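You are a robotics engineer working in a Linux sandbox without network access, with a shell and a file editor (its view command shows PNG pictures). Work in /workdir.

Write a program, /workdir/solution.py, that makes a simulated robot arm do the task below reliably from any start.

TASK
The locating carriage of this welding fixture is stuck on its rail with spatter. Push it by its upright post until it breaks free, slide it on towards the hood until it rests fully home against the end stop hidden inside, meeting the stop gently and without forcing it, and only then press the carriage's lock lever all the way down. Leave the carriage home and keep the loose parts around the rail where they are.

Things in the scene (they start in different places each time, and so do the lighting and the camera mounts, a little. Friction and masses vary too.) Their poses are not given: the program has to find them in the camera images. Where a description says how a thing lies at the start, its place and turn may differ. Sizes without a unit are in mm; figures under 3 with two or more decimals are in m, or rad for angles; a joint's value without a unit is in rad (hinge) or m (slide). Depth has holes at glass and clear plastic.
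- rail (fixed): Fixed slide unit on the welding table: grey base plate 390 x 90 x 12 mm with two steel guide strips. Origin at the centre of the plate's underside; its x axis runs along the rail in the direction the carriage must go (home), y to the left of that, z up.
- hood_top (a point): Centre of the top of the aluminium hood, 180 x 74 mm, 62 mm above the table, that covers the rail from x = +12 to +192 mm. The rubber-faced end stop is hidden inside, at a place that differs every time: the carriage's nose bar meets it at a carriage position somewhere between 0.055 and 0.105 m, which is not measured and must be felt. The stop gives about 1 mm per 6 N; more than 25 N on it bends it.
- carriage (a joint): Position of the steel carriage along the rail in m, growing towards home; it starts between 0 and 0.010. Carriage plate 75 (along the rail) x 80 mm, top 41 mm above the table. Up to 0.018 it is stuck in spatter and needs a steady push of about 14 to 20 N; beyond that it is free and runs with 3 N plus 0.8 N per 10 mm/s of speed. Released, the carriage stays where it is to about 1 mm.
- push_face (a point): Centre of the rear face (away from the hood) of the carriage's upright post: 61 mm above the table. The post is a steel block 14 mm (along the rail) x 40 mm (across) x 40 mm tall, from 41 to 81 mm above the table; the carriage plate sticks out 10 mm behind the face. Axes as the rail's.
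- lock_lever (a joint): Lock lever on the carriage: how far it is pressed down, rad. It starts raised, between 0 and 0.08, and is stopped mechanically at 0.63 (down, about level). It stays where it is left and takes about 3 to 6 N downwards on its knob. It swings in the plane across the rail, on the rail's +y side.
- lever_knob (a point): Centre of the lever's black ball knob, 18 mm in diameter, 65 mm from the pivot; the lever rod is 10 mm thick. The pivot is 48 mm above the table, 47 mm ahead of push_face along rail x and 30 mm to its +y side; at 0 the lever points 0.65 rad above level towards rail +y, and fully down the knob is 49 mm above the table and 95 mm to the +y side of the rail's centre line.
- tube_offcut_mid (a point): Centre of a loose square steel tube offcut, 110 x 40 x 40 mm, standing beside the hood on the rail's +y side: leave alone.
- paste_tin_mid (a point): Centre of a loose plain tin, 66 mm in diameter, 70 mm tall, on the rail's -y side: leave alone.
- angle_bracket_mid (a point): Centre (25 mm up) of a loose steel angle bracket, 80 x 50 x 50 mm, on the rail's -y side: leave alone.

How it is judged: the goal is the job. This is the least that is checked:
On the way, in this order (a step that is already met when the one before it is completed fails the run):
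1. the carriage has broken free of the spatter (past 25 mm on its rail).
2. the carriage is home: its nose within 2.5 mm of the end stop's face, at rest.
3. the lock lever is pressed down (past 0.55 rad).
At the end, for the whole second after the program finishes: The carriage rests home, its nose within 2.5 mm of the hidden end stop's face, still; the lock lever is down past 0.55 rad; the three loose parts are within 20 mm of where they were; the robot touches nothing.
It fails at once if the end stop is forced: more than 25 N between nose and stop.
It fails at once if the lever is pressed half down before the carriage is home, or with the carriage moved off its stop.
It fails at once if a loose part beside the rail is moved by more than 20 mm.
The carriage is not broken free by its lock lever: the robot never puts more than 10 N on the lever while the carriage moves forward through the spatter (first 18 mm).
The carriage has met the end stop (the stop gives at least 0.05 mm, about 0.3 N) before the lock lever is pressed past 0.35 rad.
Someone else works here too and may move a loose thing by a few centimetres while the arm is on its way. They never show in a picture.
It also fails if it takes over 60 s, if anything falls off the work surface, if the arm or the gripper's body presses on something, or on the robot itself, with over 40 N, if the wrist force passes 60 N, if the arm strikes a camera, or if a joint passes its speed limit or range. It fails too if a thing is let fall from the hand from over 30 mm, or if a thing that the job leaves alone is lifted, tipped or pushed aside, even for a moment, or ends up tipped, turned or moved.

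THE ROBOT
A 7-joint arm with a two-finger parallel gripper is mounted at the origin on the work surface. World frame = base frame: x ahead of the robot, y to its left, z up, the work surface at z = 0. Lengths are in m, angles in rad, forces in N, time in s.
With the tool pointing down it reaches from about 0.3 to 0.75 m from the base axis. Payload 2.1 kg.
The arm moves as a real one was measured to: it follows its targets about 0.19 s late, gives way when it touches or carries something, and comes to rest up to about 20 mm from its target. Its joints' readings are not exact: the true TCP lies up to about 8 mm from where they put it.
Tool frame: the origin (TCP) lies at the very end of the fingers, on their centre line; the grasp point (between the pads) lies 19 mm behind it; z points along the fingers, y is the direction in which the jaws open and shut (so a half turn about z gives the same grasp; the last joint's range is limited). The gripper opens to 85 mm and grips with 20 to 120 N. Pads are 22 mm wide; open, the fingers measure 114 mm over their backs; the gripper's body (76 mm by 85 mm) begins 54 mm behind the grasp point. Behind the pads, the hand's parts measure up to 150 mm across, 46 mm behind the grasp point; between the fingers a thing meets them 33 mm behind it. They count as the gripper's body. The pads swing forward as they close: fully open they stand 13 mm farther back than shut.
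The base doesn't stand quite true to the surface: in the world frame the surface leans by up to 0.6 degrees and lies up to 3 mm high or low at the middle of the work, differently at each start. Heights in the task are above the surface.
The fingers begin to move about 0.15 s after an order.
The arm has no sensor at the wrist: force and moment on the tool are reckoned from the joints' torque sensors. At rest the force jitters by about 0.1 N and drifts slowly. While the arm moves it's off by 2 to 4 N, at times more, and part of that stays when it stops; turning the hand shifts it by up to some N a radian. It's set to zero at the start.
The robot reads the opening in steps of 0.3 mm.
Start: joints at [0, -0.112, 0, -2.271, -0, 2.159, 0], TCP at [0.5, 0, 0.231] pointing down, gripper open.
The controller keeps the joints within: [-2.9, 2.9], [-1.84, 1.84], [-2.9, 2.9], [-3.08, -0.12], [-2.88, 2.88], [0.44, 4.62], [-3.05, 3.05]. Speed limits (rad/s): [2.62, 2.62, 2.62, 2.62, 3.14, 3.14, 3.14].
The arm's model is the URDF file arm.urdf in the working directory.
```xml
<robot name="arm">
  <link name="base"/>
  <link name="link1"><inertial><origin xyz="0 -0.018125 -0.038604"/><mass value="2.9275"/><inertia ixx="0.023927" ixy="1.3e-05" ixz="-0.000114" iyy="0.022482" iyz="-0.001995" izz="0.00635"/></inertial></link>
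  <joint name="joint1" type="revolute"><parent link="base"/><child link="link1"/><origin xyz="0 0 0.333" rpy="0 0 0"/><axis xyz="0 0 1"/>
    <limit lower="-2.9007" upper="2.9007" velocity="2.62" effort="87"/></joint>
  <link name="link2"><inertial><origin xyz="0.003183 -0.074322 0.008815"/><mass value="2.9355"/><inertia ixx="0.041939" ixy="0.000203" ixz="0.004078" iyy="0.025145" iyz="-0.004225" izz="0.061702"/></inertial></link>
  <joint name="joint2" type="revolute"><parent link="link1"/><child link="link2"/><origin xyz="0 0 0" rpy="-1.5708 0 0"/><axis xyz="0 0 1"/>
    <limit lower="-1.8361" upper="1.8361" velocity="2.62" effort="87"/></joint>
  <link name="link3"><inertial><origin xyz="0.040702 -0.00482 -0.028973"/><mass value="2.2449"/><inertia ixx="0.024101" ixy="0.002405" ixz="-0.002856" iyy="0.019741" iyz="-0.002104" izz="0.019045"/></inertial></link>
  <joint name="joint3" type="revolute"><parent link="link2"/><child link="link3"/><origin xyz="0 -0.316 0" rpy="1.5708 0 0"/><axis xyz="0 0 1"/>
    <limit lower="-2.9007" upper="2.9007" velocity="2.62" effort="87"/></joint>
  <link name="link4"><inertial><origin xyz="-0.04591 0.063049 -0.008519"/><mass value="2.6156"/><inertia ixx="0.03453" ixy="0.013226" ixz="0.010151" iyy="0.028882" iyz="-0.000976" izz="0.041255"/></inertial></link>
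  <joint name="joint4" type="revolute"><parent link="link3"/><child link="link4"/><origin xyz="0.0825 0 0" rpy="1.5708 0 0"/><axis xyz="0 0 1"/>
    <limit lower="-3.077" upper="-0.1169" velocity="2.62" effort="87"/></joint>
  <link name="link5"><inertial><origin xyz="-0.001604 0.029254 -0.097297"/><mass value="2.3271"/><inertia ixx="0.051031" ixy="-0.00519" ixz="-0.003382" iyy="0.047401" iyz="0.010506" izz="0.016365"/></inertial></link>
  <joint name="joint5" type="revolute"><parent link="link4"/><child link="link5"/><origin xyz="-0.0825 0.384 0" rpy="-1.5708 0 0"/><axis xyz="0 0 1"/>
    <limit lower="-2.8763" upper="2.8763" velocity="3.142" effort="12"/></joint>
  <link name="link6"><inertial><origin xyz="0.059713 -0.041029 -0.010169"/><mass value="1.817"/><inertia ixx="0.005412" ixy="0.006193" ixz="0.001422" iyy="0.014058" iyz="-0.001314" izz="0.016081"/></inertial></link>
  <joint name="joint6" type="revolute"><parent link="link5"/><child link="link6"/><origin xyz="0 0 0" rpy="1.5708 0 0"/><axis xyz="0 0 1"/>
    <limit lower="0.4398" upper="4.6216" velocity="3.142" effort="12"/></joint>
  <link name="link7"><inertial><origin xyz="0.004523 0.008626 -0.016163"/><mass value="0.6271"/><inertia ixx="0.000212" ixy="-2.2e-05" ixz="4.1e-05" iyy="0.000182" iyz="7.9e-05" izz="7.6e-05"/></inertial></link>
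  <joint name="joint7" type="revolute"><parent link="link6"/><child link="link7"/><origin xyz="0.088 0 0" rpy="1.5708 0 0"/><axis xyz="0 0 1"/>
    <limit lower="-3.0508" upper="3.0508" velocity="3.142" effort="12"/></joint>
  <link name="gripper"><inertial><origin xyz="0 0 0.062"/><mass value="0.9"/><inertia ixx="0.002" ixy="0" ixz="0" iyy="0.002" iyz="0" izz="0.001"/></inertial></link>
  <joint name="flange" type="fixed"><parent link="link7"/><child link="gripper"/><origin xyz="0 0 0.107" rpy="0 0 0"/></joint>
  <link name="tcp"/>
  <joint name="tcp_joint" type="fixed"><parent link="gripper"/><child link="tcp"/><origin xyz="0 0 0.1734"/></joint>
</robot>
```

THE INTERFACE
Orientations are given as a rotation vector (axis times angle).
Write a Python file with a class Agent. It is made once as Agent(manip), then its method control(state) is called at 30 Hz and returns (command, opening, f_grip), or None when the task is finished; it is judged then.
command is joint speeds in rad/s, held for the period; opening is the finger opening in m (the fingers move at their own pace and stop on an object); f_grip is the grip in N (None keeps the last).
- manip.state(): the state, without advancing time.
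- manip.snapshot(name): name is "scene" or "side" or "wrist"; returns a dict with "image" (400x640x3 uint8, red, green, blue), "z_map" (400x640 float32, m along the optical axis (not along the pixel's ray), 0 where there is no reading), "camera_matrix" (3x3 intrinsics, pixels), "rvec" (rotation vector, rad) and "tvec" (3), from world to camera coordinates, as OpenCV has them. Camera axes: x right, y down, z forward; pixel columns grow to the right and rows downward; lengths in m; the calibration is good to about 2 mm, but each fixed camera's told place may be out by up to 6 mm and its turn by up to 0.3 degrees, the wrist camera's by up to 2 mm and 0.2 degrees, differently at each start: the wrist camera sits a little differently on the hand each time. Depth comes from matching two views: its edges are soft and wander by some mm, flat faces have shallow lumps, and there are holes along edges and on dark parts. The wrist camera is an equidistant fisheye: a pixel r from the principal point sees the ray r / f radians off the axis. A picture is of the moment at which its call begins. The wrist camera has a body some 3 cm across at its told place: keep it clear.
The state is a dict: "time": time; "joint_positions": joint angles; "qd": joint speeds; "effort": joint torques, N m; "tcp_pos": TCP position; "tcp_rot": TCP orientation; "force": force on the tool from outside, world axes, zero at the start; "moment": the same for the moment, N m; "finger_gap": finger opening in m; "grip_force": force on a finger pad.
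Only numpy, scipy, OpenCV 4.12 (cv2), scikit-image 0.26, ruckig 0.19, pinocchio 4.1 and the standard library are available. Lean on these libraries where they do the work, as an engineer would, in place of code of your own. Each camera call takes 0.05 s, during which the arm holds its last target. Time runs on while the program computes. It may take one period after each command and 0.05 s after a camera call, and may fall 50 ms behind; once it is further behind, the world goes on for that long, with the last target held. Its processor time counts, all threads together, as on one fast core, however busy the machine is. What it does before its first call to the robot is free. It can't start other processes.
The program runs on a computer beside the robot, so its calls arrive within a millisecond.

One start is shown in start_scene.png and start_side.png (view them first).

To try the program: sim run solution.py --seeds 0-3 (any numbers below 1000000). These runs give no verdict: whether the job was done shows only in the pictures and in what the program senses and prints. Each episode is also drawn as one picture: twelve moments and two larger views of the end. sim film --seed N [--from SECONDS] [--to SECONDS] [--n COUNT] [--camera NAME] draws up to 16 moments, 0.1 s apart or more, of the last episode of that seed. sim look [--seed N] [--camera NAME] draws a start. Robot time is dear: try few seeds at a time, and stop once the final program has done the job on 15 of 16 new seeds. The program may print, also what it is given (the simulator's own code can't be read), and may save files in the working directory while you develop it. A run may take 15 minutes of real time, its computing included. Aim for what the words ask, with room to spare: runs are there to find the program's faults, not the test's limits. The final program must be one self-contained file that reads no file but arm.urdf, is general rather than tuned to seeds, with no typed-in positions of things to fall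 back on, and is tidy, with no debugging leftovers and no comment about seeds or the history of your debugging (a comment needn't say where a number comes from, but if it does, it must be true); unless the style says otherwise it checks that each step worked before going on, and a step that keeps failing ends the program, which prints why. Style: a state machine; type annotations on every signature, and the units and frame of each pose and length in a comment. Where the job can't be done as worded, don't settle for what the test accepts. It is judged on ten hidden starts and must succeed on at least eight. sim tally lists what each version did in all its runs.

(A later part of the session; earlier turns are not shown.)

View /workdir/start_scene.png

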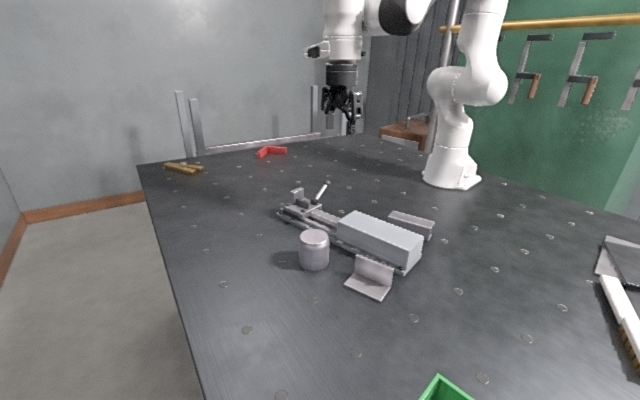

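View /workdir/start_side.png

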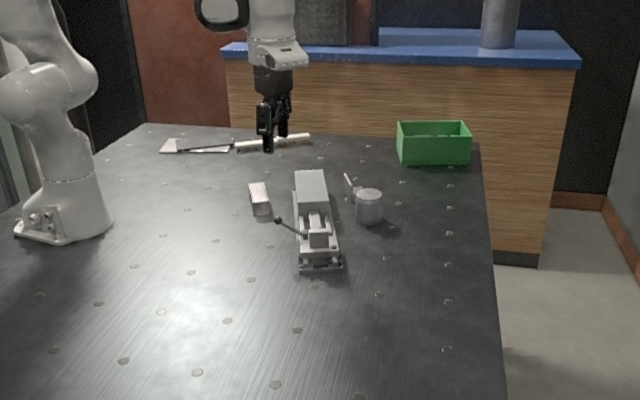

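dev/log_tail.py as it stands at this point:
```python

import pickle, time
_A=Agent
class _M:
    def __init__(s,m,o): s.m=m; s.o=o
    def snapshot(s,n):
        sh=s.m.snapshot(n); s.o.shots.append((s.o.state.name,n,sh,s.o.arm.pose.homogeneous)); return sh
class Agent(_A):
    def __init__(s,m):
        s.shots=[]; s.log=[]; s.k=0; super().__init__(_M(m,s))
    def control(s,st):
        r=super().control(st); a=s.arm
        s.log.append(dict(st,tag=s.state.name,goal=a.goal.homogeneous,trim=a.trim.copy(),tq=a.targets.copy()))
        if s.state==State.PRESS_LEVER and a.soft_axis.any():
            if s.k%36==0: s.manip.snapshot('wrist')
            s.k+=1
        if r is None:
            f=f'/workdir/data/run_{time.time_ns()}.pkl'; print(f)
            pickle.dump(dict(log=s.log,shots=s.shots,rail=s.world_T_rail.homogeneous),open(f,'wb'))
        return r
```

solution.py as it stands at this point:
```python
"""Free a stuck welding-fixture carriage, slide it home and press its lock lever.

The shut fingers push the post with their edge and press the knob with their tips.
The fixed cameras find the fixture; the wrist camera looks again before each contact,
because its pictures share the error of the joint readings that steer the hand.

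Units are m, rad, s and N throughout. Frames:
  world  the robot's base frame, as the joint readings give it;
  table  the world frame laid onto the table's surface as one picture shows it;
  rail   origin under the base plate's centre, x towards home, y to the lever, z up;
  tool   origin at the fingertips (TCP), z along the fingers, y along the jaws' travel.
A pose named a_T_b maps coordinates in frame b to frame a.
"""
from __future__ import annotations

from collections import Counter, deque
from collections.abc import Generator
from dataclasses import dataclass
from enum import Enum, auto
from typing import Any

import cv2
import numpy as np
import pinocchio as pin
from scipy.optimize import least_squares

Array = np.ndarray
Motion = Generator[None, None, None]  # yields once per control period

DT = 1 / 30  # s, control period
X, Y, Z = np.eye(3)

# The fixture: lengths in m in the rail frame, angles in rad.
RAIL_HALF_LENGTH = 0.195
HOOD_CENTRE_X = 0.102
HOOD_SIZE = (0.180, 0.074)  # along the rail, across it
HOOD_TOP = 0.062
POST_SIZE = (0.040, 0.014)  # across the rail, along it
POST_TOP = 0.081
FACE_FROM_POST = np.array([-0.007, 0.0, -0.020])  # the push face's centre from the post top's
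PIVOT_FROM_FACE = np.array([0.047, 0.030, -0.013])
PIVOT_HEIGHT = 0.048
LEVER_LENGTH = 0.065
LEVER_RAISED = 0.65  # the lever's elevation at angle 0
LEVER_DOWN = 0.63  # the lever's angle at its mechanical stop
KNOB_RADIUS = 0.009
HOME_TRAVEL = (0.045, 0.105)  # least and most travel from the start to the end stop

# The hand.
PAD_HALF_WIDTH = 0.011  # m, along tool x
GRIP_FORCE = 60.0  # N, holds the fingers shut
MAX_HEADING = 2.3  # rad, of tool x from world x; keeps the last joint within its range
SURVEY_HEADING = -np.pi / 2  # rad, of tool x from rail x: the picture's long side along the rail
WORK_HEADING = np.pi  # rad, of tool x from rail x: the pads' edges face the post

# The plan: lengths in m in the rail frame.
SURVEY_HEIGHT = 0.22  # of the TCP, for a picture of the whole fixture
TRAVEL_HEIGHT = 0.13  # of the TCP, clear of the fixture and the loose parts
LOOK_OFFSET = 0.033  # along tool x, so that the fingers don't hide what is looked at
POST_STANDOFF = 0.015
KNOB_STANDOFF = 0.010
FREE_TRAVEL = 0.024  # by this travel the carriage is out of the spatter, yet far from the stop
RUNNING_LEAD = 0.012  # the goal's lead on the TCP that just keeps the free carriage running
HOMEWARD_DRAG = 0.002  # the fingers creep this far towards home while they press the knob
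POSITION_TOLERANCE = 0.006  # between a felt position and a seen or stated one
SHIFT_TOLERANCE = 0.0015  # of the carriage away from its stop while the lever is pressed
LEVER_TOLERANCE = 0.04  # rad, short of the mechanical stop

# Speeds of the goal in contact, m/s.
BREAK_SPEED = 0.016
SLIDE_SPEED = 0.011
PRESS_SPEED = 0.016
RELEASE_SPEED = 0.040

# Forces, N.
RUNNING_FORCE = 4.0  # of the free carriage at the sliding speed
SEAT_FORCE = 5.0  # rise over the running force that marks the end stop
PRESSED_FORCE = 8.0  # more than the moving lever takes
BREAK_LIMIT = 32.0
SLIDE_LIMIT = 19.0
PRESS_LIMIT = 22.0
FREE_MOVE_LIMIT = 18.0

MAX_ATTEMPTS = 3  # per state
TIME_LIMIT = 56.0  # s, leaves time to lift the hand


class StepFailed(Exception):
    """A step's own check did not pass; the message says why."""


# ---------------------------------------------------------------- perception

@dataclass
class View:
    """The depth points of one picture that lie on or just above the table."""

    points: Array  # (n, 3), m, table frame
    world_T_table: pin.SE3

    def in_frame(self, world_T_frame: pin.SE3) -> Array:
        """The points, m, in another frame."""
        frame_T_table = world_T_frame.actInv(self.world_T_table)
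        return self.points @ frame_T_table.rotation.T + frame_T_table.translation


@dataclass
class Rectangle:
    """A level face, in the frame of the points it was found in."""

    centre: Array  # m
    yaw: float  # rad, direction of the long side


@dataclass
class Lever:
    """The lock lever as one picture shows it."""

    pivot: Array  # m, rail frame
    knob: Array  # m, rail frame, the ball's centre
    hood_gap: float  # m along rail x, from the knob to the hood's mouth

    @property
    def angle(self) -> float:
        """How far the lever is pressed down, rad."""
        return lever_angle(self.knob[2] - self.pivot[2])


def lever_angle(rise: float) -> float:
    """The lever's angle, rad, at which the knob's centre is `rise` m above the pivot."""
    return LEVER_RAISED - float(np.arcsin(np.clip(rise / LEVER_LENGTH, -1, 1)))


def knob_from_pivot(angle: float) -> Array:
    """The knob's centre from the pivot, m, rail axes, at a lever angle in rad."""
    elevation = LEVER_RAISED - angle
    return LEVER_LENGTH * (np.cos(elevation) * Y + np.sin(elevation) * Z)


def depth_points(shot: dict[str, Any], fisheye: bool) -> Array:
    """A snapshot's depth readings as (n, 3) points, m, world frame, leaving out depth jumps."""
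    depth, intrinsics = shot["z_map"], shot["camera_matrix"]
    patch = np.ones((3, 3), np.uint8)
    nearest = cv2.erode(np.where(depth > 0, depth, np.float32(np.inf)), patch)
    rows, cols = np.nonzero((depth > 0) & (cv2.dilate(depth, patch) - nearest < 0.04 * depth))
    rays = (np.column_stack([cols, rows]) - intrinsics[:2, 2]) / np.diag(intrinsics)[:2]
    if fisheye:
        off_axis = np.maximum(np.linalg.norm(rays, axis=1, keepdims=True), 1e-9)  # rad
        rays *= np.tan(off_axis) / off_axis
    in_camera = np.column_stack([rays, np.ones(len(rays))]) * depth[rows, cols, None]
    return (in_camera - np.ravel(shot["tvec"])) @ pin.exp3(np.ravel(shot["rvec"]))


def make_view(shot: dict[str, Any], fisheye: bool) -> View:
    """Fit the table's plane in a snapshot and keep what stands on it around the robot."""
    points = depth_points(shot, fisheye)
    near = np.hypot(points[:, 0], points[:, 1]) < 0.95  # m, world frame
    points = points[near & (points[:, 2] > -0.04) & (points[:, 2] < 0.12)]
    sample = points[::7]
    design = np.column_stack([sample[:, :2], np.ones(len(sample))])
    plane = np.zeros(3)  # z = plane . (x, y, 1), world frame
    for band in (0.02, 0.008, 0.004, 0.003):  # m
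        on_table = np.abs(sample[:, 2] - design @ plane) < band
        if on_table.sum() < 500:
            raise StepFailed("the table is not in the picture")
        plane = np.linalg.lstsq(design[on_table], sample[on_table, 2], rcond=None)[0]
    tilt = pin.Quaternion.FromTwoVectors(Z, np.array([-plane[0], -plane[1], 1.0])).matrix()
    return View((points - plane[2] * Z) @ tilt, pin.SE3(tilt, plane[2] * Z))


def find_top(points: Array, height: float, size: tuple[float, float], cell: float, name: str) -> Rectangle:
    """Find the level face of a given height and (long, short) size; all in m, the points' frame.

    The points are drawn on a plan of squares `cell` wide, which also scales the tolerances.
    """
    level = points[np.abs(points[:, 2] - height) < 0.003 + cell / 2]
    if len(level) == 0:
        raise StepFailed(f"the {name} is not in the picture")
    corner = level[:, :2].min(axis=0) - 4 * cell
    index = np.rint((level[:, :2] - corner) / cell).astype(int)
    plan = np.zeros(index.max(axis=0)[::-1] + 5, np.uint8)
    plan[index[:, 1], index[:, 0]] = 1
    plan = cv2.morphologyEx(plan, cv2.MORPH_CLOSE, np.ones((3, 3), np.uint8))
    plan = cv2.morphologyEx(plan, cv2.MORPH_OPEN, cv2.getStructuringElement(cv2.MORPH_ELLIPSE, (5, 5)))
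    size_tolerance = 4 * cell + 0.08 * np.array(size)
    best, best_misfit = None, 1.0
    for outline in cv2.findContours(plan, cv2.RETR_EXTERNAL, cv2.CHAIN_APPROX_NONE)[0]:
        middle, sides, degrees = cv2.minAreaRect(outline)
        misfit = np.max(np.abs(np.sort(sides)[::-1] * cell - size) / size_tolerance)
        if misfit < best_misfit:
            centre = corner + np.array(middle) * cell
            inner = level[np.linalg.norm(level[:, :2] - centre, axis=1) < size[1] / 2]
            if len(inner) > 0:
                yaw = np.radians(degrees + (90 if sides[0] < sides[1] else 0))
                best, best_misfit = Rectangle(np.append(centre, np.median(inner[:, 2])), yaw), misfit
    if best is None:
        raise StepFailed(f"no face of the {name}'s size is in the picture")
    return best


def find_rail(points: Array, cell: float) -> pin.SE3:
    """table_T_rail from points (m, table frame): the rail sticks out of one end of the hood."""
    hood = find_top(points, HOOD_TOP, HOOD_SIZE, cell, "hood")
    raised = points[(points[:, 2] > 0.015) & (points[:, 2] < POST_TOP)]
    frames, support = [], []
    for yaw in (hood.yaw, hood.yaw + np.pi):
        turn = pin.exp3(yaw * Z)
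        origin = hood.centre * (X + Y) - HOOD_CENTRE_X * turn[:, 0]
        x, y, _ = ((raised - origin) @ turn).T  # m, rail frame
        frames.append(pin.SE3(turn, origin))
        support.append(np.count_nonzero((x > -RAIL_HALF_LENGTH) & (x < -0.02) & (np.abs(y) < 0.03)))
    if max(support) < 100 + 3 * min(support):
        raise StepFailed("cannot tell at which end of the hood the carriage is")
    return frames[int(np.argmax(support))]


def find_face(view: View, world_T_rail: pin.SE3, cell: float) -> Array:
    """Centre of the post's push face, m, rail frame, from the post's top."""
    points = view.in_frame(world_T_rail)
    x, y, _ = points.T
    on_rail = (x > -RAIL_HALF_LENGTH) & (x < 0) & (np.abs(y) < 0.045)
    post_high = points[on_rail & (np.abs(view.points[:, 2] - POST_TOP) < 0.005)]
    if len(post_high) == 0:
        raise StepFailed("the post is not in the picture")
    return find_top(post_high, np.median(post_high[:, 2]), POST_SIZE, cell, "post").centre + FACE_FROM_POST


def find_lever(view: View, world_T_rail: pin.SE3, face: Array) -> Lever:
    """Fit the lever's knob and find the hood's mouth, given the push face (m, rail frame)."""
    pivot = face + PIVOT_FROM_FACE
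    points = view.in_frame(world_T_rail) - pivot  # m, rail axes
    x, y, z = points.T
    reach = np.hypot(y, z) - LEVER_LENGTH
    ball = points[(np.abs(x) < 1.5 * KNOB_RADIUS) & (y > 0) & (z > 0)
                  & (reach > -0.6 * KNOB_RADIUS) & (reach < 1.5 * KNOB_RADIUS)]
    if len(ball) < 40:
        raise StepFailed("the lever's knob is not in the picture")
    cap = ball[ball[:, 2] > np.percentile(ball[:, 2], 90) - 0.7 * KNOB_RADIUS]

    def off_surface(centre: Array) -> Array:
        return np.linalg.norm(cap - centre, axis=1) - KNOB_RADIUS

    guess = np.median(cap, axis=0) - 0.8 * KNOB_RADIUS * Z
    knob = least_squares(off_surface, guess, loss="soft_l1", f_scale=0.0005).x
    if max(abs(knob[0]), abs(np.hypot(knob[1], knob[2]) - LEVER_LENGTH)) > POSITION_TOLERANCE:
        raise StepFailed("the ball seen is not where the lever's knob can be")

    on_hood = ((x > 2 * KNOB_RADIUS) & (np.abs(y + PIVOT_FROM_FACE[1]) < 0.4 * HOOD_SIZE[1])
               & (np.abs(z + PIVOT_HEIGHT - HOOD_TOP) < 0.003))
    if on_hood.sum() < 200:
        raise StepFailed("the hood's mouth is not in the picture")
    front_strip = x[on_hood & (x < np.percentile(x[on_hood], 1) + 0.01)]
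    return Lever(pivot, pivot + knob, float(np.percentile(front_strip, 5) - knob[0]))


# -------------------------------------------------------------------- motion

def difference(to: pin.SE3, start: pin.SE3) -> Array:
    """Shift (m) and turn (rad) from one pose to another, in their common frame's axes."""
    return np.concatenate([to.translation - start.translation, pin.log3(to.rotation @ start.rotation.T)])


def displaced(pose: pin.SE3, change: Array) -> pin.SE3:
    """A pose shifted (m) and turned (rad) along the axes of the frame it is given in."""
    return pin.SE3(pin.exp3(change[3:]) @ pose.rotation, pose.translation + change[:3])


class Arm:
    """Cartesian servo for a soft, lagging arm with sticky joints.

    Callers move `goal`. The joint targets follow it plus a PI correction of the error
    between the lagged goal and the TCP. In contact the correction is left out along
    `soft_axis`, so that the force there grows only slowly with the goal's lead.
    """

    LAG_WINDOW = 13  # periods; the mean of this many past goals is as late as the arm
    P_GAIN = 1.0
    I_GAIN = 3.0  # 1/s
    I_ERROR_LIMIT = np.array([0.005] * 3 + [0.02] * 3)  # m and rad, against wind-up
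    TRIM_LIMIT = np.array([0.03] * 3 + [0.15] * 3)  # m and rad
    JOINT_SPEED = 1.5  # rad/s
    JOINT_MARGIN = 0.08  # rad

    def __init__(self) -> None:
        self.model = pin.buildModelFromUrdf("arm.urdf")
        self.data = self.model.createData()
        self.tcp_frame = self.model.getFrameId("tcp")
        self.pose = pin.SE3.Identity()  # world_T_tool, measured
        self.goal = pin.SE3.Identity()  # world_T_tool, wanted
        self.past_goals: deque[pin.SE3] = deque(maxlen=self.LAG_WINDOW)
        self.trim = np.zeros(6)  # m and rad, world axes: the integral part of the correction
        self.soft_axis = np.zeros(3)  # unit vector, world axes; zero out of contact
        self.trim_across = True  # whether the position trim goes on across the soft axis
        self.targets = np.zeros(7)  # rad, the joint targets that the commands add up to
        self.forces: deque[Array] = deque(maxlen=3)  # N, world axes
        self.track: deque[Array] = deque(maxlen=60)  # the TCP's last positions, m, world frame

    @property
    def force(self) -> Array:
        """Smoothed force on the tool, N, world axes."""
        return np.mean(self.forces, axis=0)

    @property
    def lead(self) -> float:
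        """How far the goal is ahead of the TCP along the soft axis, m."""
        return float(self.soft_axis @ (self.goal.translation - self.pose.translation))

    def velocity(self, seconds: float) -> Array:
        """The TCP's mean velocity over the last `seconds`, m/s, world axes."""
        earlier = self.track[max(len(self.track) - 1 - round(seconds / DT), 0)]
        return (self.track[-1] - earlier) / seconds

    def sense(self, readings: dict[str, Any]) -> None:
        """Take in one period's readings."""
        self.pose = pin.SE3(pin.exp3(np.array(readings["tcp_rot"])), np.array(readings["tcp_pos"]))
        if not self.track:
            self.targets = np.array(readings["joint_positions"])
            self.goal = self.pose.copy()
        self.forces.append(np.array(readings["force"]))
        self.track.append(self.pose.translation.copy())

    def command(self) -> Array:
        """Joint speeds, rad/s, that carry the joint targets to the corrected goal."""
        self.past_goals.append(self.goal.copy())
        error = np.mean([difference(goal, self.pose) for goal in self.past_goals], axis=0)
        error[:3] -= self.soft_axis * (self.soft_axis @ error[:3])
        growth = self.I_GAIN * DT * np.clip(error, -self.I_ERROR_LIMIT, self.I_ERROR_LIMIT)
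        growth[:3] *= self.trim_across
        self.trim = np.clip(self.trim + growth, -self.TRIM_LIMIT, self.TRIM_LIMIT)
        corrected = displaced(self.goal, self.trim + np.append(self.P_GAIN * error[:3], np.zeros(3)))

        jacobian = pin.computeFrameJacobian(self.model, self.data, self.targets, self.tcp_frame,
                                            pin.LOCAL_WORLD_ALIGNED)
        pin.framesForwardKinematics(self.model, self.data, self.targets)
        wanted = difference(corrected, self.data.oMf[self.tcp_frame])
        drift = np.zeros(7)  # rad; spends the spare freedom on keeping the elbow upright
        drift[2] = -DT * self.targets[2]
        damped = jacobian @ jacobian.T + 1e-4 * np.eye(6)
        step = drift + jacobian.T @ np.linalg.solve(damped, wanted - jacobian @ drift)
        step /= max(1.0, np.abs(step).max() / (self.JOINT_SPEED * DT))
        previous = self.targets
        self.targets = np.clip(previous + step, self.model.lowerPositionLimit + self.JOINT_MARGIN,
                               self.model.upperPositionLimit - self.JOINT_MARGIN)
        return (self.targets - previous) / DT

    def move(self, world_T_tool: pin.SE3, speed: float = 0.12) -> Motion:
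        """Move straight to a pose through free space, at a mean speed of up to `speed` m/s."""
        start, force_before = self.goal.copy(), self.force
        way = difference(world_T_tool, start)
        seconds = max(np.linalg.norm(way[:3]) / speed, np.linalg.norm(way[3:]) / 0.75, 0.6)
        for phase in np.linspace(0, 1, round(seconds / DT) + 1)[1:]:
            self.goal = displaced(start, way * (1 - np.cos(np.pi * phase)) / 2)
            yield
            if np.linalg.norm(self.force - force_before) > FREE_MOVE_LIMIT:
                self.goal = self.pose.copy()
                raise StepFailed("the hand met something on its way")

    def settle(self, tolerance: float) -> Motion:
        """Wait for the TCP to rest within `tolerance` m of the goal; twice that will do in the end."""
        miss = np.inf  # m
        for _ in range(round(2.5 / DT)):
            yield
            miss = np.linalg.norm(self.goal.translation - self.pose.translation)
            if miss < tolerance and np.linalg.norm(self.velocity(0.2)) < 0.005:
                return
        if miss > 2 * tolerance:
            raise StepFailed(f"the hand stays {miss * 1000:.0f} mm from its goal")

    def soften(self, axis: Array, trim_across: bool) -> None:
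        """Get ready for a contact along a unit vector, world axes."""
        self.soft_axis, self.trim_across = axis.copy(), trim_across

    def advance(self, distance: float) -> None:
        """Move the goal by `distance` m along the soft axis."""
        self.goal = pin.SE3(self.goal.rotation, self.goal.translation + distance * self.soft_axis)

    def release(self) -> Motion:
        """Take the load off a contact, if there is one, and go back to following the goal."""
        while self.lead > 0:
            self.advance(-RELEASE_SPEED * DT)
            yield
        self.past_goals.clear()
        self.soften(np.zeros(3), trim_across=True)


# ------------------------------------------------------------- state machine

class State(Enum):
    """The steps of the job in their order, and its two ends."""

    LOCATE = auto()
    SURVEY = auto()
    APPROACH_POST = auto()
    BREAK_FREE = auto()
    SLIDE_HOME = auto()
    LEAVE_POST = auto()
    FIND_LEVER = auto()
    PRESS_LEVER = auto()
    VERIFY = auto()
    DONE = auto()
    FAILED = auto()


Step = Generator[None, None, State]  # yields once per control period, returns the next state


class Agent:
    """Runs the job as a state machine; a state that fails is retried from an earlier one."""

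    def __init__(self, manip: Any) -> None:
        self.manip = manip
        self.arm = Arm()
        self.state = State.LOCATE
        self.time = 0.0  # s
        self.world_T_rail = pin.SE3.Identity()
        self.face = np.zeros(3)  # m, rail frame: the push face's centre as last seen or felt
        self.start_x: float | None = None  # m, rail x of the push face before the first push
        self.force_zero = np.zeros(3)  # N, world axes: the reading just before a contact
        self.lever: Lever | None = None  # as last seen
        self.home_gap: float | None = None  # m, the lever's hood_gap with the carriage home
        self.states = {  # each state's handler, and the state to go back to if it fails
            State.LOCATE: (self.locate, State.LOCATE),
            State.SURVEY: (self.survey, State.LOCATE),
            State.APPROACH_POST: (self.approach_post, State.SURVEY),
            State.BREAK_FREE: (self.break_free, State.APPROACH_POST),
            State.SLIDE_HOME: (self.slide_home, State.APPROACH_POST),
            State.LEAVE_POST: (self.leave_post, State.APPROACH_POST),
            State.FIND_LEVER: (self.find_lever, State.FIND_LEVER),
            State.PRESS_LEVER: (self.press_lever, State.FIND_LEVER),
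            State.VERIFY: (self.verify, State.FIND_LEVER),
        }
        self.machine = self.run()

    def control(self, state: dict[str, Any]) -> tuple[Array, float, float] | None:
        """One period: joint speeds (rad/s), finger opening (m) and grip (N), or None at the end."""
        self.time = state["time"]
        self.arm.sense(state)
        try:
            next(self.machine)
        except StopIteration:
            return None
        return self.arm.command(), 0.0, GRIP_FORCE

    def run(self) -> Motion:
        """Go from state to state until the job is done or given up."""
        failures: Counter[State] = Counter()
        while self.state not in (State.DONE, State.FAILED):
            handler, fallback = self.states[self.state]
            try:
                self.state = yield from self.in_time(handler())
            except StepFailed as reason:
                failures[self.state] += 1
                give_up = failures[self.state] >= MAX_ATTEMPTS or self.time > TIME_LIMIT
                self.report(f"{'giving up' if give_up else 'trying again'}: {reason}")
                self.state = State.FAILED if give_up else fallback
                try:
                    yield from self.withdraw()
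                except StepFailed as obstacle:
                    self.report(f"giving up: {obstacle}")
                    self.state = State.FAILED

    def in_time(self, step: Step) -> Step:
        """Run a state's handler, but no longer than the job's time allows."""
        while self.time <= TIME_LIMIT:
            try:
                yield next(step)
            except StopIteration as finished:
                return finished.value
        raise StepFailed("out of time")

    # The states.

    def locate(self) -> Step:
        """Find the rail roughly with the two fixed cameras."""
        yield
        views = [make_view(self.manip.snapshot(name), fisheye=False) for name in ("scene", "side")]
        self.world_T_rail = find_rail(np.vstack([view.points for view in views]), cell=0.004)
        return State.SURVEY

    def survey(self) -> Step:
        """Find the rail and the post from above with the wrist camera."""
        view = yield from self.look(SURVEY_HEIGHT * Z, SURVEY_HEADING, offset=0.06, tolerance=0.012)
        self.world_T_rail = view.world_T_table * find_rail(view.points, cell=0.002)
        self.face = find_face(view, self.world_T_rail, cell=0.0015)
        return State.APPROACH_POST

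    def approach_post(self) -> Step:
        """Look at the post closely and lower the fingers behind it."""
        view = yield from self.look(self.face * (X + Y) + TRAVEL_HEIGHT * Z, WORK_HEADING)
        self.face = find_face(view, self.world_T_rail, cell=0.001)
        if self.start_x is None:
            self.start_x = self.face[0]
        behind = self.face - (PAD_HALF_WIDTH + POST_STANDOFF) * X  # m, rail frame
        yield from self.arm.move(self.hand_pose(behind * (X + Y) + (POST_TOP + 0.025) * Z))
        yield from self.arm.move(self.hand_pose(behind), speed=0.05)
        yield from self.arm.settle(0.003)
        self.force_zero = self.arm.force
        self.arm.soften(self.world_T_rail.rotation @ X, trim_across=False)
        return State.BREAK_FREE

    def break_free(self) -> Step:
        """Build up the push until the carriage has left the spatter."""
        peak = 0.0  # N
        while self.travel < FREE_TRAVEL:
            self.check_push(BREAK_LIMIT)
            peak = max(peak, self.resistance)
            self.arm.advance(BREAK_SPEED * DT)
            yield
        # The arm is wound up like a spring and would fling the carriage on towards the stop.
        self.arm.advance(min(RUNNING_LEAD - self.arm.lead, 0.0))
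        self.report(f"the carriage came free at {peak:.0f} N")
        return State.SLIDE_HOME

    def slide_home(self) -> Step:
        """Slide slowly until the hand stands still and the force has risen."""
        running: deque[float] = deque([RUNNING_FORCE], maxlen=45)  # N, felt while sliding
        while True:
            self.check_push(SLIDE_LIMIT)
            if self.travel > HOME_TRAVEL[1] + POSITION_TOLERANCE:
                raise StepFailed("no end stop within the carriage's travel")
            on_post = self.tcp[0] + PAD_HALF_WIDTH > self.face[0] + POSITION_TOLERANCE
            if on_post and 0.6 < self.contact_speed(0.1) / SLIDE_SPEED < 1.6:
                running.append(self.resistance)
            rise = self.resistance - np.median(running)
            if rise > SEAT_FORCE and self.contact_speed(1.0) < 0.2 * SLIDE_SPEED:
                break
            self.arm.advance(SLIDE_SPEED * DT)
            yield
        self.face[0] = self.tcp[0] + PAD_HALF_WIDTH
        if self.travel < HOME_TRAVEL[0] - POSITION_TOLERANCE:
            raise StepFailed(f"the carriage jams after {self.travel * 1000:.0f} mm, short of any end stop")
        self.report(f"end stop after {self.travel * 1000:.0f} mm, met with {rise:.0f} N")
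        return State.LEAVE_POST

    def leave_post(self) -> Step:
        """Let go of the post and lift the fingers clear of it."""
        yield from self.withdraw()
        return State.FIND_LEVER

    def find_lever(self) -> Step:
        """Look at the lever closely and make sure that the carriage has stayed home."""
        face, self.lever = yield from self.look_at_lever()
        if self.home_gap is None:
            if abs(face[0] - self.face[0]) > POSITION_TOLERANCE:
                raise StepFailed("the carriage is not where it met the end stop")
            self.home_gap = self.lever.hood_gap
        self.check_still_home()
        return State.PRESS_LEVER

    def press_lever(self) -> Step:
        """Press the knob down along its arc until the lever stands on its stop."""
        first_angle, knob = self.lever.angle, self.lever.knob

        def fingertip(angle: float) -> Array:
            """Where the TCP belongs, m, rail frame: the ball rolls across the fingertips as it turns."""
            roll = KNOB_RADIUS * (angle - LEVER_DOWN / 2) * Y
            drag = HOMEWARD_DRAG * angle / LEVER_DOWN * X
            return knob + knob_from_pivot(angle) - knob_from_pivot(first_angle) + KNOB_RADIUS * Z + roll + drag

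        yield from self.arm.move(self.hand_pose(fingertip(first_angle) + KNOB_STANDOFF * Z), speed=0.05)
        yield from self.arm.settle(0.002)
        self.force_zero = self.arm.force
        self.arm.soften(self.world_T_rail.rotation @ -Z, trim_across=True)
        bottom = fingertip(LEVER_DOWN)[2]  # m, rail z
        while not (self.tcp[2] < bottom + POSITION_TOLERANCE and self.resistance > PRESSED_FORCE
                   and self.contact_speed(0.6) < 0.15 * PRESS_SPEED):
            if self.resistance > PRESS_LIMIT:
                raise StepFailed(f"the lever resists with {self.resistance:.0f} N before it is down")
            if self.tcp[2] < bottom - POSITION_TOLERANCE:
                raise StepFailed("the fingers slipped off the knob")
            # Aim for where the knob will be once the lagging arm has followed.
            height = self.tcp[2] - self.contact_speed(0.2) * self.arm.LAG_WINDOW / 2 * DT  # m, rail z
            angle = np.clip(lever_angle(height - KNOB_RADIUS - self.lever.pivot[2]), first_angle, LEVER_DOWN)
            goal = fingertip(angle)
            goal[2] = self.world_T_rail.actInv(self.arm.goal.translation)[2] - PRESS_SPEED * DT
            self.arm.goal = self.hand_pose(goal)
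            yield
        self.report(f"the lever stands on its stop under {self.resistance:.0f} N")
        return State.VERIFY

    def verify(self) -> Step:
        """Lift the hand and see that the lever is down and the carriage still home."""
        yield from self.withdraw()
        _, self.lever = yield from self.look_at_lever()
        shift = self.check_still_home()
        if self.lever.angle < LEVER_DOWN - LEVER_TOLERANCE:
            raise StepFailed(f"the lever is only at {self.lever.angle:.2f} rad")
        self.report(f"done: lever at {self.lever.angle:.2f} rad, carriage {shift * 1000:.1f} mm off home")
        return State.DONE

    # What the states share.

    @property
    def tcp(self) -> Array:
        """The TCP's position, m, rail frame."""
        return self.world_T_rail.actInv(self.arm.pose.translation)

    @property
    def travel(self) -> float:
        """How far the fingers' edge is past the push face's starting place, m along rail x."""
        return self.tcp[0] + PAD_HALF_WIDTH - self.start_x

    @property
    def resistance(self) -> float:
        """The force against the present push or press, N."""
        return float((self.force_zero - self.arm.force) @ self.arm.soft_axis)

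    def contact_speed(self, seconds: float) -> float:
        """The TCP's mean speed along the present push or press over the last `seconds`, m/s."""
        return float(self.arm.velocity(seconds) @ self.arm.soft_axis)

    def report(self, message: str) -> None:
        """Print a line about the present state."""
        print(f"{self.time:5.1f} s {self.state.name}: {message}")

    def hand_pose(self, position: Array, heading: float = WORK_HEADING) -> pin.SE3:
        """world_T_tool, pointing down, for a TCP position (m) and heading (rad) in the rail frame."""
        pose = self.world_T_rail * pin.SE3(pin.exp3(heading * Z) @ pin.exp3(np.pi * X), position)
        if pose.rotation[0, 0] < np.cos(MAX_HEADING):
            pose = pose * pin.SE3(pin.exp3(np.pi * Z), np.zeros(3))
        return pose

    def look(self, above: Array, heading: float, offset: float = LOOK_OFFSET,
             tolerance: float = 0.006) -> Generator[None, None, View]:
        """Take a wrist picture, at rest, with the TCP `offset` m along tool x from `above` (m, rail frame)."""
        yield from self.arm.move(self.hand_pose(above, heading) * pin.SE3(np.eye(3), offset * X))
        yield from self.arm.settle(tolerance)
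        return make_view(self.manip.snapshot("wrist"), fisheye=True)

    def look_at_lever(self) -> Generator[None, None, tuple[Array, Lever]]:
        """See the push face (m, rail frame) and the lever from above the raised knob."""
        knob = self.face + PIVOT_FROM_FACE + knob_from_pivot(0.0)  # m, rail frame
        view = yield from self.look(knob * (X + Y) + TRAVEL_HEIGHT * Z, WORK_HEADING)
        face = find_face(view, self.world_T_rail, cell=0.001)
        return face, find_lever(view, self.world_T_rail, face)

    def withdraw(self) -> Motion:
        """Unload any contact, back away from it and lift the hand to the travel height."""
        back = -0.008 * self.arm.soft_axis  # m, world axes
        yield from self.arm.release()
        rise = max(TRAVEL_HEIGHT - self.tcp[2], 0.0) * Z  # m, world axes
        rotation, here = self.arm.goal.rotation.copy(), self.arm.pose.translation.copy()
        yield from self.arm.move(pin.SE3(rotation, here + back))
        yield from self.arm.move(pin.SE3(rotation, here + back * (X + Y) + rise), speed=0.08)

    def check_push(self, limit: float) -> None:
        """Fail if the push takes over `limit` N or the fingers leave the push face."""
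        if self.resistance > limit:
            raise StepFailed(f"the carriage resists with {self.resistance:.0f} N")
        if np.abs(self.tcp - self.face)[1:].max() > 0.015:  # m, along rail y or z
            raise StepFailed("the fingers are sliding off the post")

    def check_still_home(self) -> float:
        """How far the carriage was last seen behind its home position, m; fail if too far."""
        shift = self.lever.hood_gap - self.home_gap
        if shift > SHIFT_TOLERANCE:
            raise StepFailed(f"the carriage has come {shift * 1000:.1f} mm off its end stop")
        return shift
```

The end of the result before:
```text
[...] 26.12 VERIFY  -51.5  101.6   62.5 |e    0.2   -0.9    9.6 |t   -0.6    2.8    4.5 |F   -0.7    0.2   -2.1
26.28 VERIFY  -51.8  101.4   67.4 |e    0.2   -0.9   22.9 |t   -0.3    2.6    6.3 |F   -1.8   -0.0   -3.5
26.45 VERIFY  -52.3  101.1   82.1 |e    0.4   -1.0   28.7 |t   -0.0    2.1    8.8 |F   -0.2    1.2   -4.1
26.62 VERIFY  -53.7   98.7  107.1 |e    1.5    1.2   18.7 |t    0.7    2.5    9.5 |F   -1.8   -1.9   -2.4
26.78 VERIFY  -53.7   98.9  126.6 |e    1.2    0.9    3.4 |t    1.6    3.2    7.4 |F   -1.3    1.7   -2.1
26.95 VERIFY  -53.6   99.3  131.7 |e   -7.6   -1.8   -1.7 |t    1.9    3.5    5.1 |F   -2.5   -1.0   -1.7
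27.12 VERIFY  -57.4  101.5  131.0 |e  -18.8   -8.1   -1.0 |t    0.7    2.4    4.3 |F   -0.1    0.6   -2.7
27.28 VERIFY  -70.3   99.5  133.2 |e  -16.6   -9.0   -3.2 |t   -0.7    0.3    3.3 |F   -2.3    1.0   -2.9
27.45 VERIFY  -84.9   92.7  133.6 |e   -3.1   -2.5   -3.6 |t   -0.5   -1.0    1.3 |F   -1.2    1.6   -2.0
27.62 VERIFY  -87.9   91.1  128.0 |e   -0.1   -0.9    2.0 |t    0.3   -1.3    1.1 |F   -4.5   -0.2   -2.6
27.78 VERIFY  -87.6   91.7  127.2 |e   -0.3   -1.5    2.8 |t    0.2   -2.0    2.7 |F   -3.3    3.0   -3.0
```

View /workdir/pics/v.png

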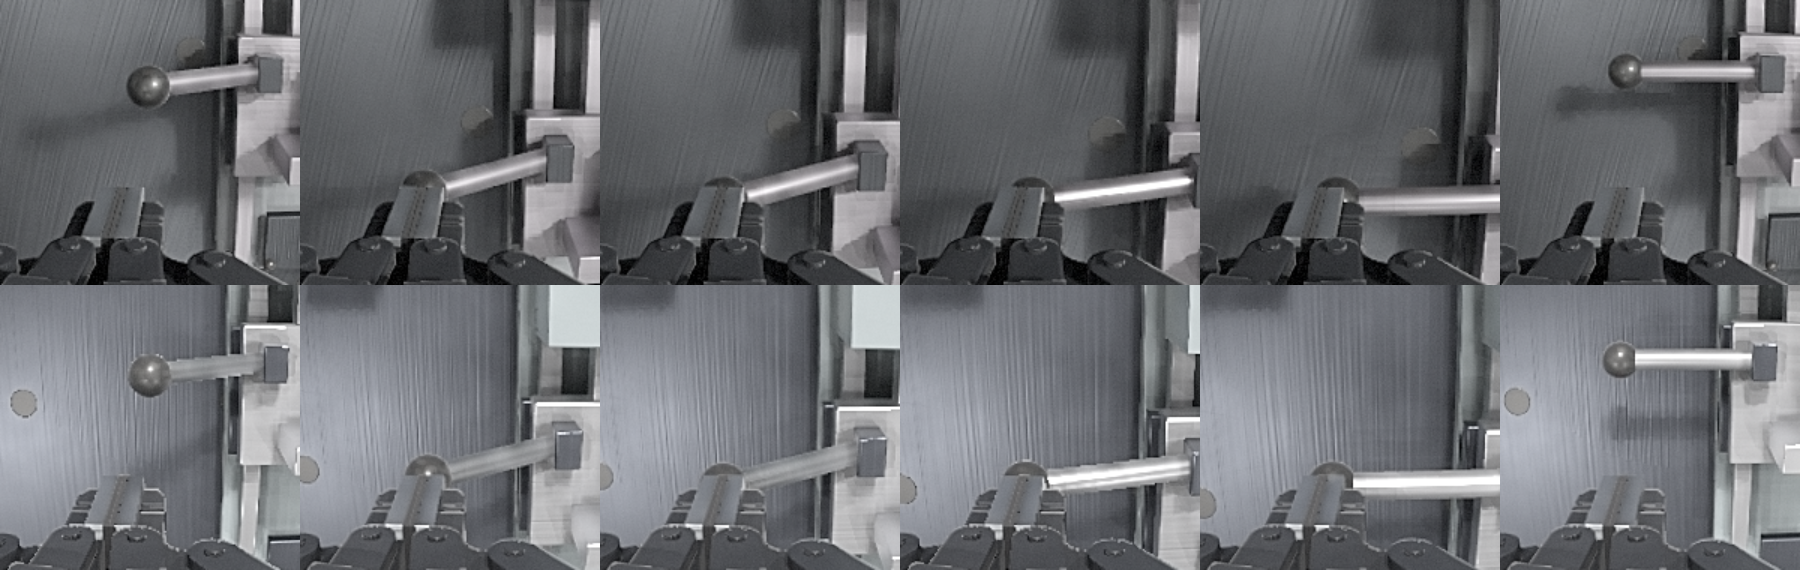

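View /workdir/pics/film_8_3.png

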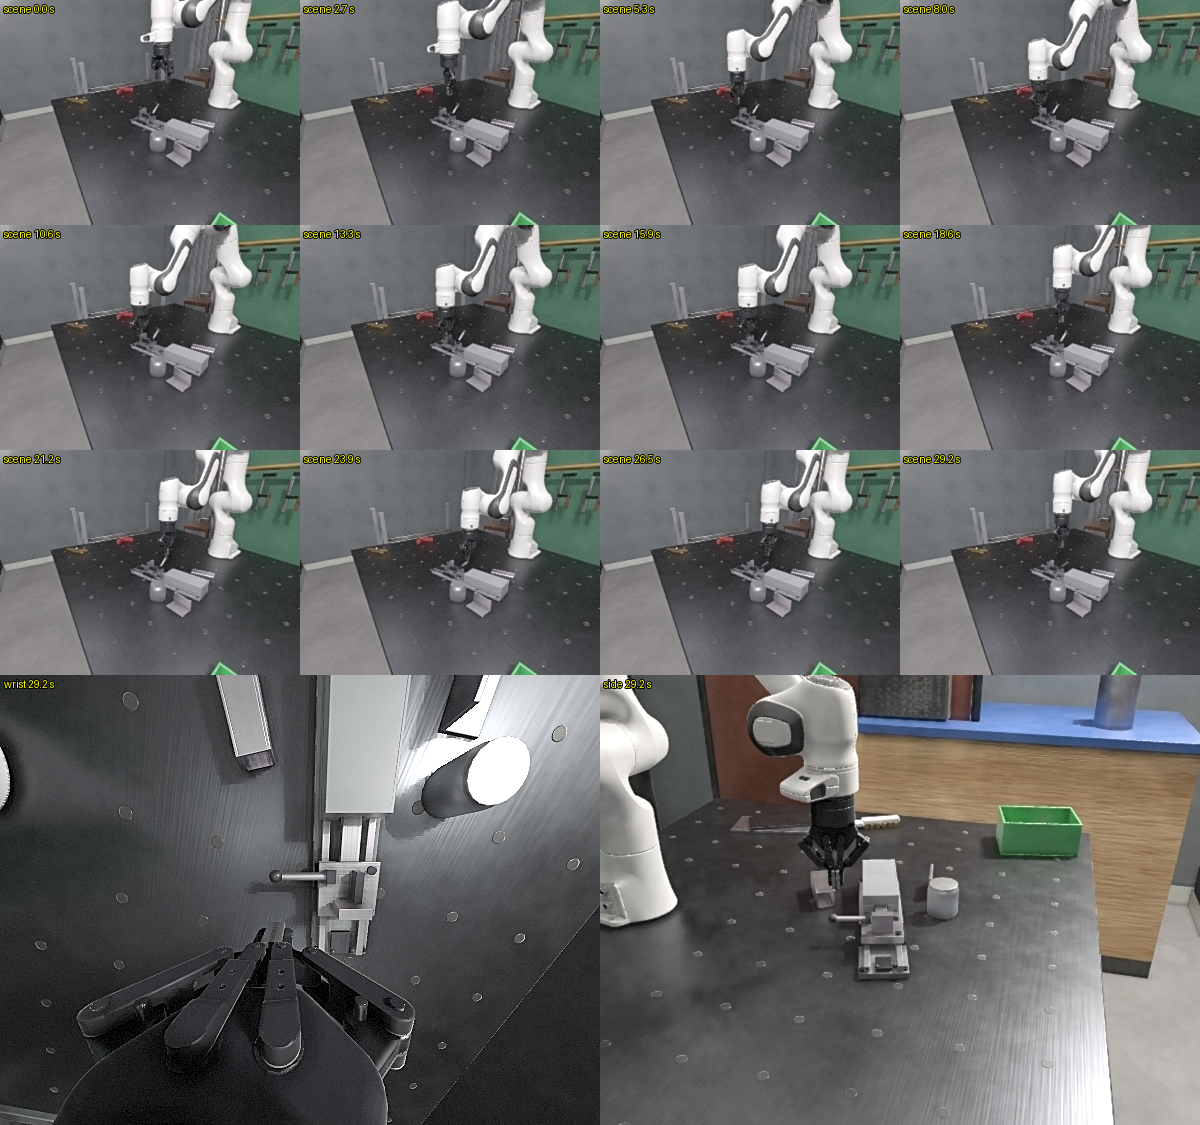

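```bash
cd /workdir; python3 - <<'E'
s=open('solution.py').read()
def rep(a,b):
    global s
    assert s.count(a)==1,a
    s=s.replace(a,b)
rep("P_GAIN = 1.0","P_GAIN = 0.7"); rep("I_GAIN = 3.0","I_GAIN = 2.5")
rep("RUNNING_LEAD = 0.012","RUNNING_LEAD = 0.016")
rep("TIME_LIMIT = 56.0","TIME_LIMIT = 55.0")
rep("POSITION_TOLERANCE = 0.006","POSITION_TOLERANCE = 0.007")
rep('''        self.arm.soften(self.world_T_rail.rotation @ X, trim_across=False)
        return State.BREAK_FREE
''','''        self.arm.soften(self.world_T_rail.rotation @ X, trim_across=False)
        return State.BREAK_FREE if self.face[0] - self.start_x < FREE_TRAVEL else State.SLIDE_HOME
''')
rep('''until the hand stands still and the force has risen."""''','''until the hand stands still where the stop can be and the force has risen."""''')
rep('''            if rise > SEAT_FORCE and self.contact_speed(1.0) < 0.2 * SLIDE_SPEED:
                break
''','''            standing = self.contact_speed(1.2) < 0.2 * SLIDE_SPEED
            if standing and rise > SEAT_FORCE and self.travel > HOME_TRAVEL[0] - POSITION_TOLERANCE:
                break
''')
rep('''        if self.travel < HOME_TRAVEL[0] - POSITION_TOLERANCE:
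            raise StepFailed(f"the carriage jams after {self.travel * 1000:.0f} mm, short of any end stop")
''','')
rep("        return State.LEAVE_POST\n","        return State.CONFIRM_HOME\n")
a=s.index("    def leave_post("); b=s.index("    def press_lever(")
s=s[:a]+'''    def confirm_home(self) -> Step:
        """Let go of the post, see that the carriage has stayed at the stop, and find the lever."""
        yield from self.withdraw()
        face, self.lever = yield from self.look_at_lever()
        if abs(face[0] - self.face[0]) > POSITION_TOLERANCE:
            raise StepFailed("the carriage is not where it met the end stop")
        self.home_gap = self.lever.hood_gap
        return State.PRESS_LEVER

'''+s[b:]
rep("    LEAVE_POST = auto()\n    FIND_LEVER = auto()\n","    CONFIRM_HOME = auto()\n")
rep("    VERIFY = auto()\n","    VERIFY = auto()\n    REFIND_LEVER = auto()  # only after a failed press\n")
rep('''            State.LEAVE_POST: (self.leave_post, State.APPROACH_POST),
            State.FIND_LEVER: (self.find_lever, State.FIND_LEVER),
            State.PRESS_LEVER: (self.press_lever, State.FIND_LEVER),
            State.VERIFY: (self.verify, State.FIND_LEVER),
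''','''            State.CONFIRM_HOME: (self.confirm_home, State.APPROACH_POST),
            State.PRESS_LEVER: (self.press_lever, State.REFIND_LEVER),
            State.VERIFY: (self.verify, State.REFIND_LEVER),
            State.REFIND_LEVER: (self.refind_lever, State.REFIND_LEVER),
''')
rep('''        return State.DONE

''','''        return State.DONE

    def refind_lever(self) -> Step:
        """Look at the lever afresh; press it again only if the carriage is still home."""
        _, self.lever = yield from self.look_at_lever()
        self.check_still_home()
        return State.PRESS_LEVER

''')
rep("self.home_gap: float | None = None  # m","self.home_gap = 0.0  # m")
rep('''raise StepFailed(f"the carriage resists with {self.resistance:.0f} N")''','''raise StepFailed(f"the carriage resists with {self.resistance:.0f} N after {self.travel * 1000:.0f} mm")''')
rep('''carriage {shift * 1000:.1f} mm off home")''','''carriage shifted {-shift * 1000:+.1f} mm")''')
rep('''        first_angle, knob = self.lever.angle, self.lever.knob
''','''        first_angle, knob = min(self.lever.angle, LEVER_DOWN), self.lever.knob  # rad; m, rail frame
''')
open('solution.py','w').write(s)
t=open('dev/log_tail.py').read()
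t=t.replace("    def control(s,st):","""    def look_at_lever(s):
        r=yield from super().look_at_lever()
        print('seen-felt',np.round((r[0]-s.face)*1e3,1),'gap %.1f angle %.3f'%(r[1].hood_gap*1e3,r[1].angle),'rail',np.round(s.world_T_rail.translation,3),np.degrees(pin.log3(s.world_T_rail.rotation)[2]).round()); return r
    def control(s,st):""")
open('dev/log_tail.py','w').write(t)
open('dev/fault_tail.py','w').write('''
_B=Agent
class Agent(_B):
    f1=f2=False
    def check_push(s,l):
        if not s.f1 and s.travel>.036: s.f1=True; raise StepFailed('injected')
        super().check_push(l)
    def contact_speed(s,t):
        if not s.f2 and s.state==State.PRESS_LEVER and s.tcp[2]<.075: s.f2=True; raise StepFailed('injected')
        return super().contact_speed(t)
''')
E
cat solution.py dev/log_tail.py > dev/logged.py; cat dev/logged.py dev/fault_tail.py | sed 's/^WORK_HEADING = np.pi/WORK_HEADING = 0.0/' > dev/fault.py; rm data/run_*; sim run dev/logged.py --seeds 4-6; sim run dev/fault.py --seeds 7
```

```text
seed 4: ran (28.87 s)
  peaks (forces smoothed over 0.04 s; joint_speed as a share of its limit): {'wrist_N': 15.45, 'joint_speed': 0.29}
  printed:
     10.2 s BREAK_FREE: the carriage came free at 17 N
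     16.0 s SLIDE_HOME: end stop after 80 mm, met with 7 N
    seen-felt [ 3.3 -3.8  1.5] gap 47.1 angle 0.032 rail [0.541 0.013 0.004] 75.0
     24.8 s PRESS_LEVER: the lever stands on its stop under 12 N
    seen-felt [ 3.6 -3.8  1.5] gap 47.2 angle 0.621 rail [0.541 0.013 0.004] 75.0
     27.5 s VERIFY: done: lever at 0.62 rad, carriage shifted -0.1 mm
    /workdir/data/run_1799213622262260431.pkl
seed 5: ran (28.68 s)
  peaks (forces smoothed over 0.04 s; joint_speed as a share of its limit): {'wrist_N': 14.63, 'joint_speed': 0.28}
  printed:
     11.4 s BREAK_FREE: the carriage came free at 16 N
     15.7 s SLIDE_HOME: end stop after 59 mm, met with 5 N
    seen-felt [ 4.1 -4.9  0.6] gap 74.1 angle 0.073 rail [0.515 0.098 0.001] 106.0
     24.5 s PRESS_LEVER: the lever stands on its stop under 11 N
    seen-felt [ 3.8 -3.6  0.7] gap 73.9 angle 0.625 rail [0.515 0.098 0.001] 106.0
     27.3 s VERIFY: done: lever at 0.63 rad, carriage shifted +0.2 mm
    /workdir/data/run_1799213621130939492.pkl
seed 6: ran (32.47 s)
  peaks (forces smoothed over 0.04 s; joint_speed as a share of its limit): {'wrist_N': 12.61, 'joint_speed': 0.28}
  printed:
     10.8 s BREAK_FREE: the carriage came free at 15 N
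     18.8 s SLIDE_HOME: end stop after 101 mm, met with 5 N
    seen-felt [ 2.7 -5.5  1.7] gap 28.2 angle -0.002 rail [0.598 0.046 0.008] 94.0
     28.1 s PRESS_LEVER: the lever stands on its stop under 10 N
    seen-felt [ 2.9 -6.1  1.6] gap 28.4 angle 0.618 rail [0.598 0.046 0.008] 94.0
     31.1 s VERIFY: done: lever at 0.62 rad, carriage shifted -0.1 mm
    /workdir/data/run_1799213624287460410.pkl
seed 4 drawn, picture: /workdir/pics/film_11_4.png
seed 5 drawn, picture: /workdir/pics/film_11_5.png
seed 6 drawn, picture: /workdir/pics/film_11_6.png
3 run
seed 7: ran (41.48 s, 0.06 s of it while the program computed)
  peaks (forces smoothed over 0.04 s; joint_speed as a share of its limit): {'wrist_N': 14.74, 'joint_speed': 0.43}
  printed:
     11.4 s BREAK_FREE: the carriage came free at 14 N
     12.3 s SLIDE_HOME: trying again: injected
     23.0 s SLIDE_HOME: end stop after 67 mm, met with 5 N
    seen-felt [ 1.8 -3.9  1.1] gap 60.8 angle 0.027 rail [0.6   0.168 0.006] 96.0
     30.6 s PRESS_LEVER: trying again: injected
    seen-felt [ 2.8 -4.8  1.2] gap 60.9 angle 0.412 rail [0.6   0.168 0.006] 96.0
     37.2 s PRESS_LEVER: the lever stands on its stop under 11 N
    seen-felt [ 2.3 -4.   1.2] gap 60.7 angle 0.625 rail [0.6   0.168 0.006] 96.0
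     40.1 s VERIFY: done: lever at 0.63 rad, carriage shifted +0.1 mm
    /workdir/data/run_1799213661489200408.pkl
seed 7 drawn, picture: /workdir/pics/film_12_7.png
1 run
```

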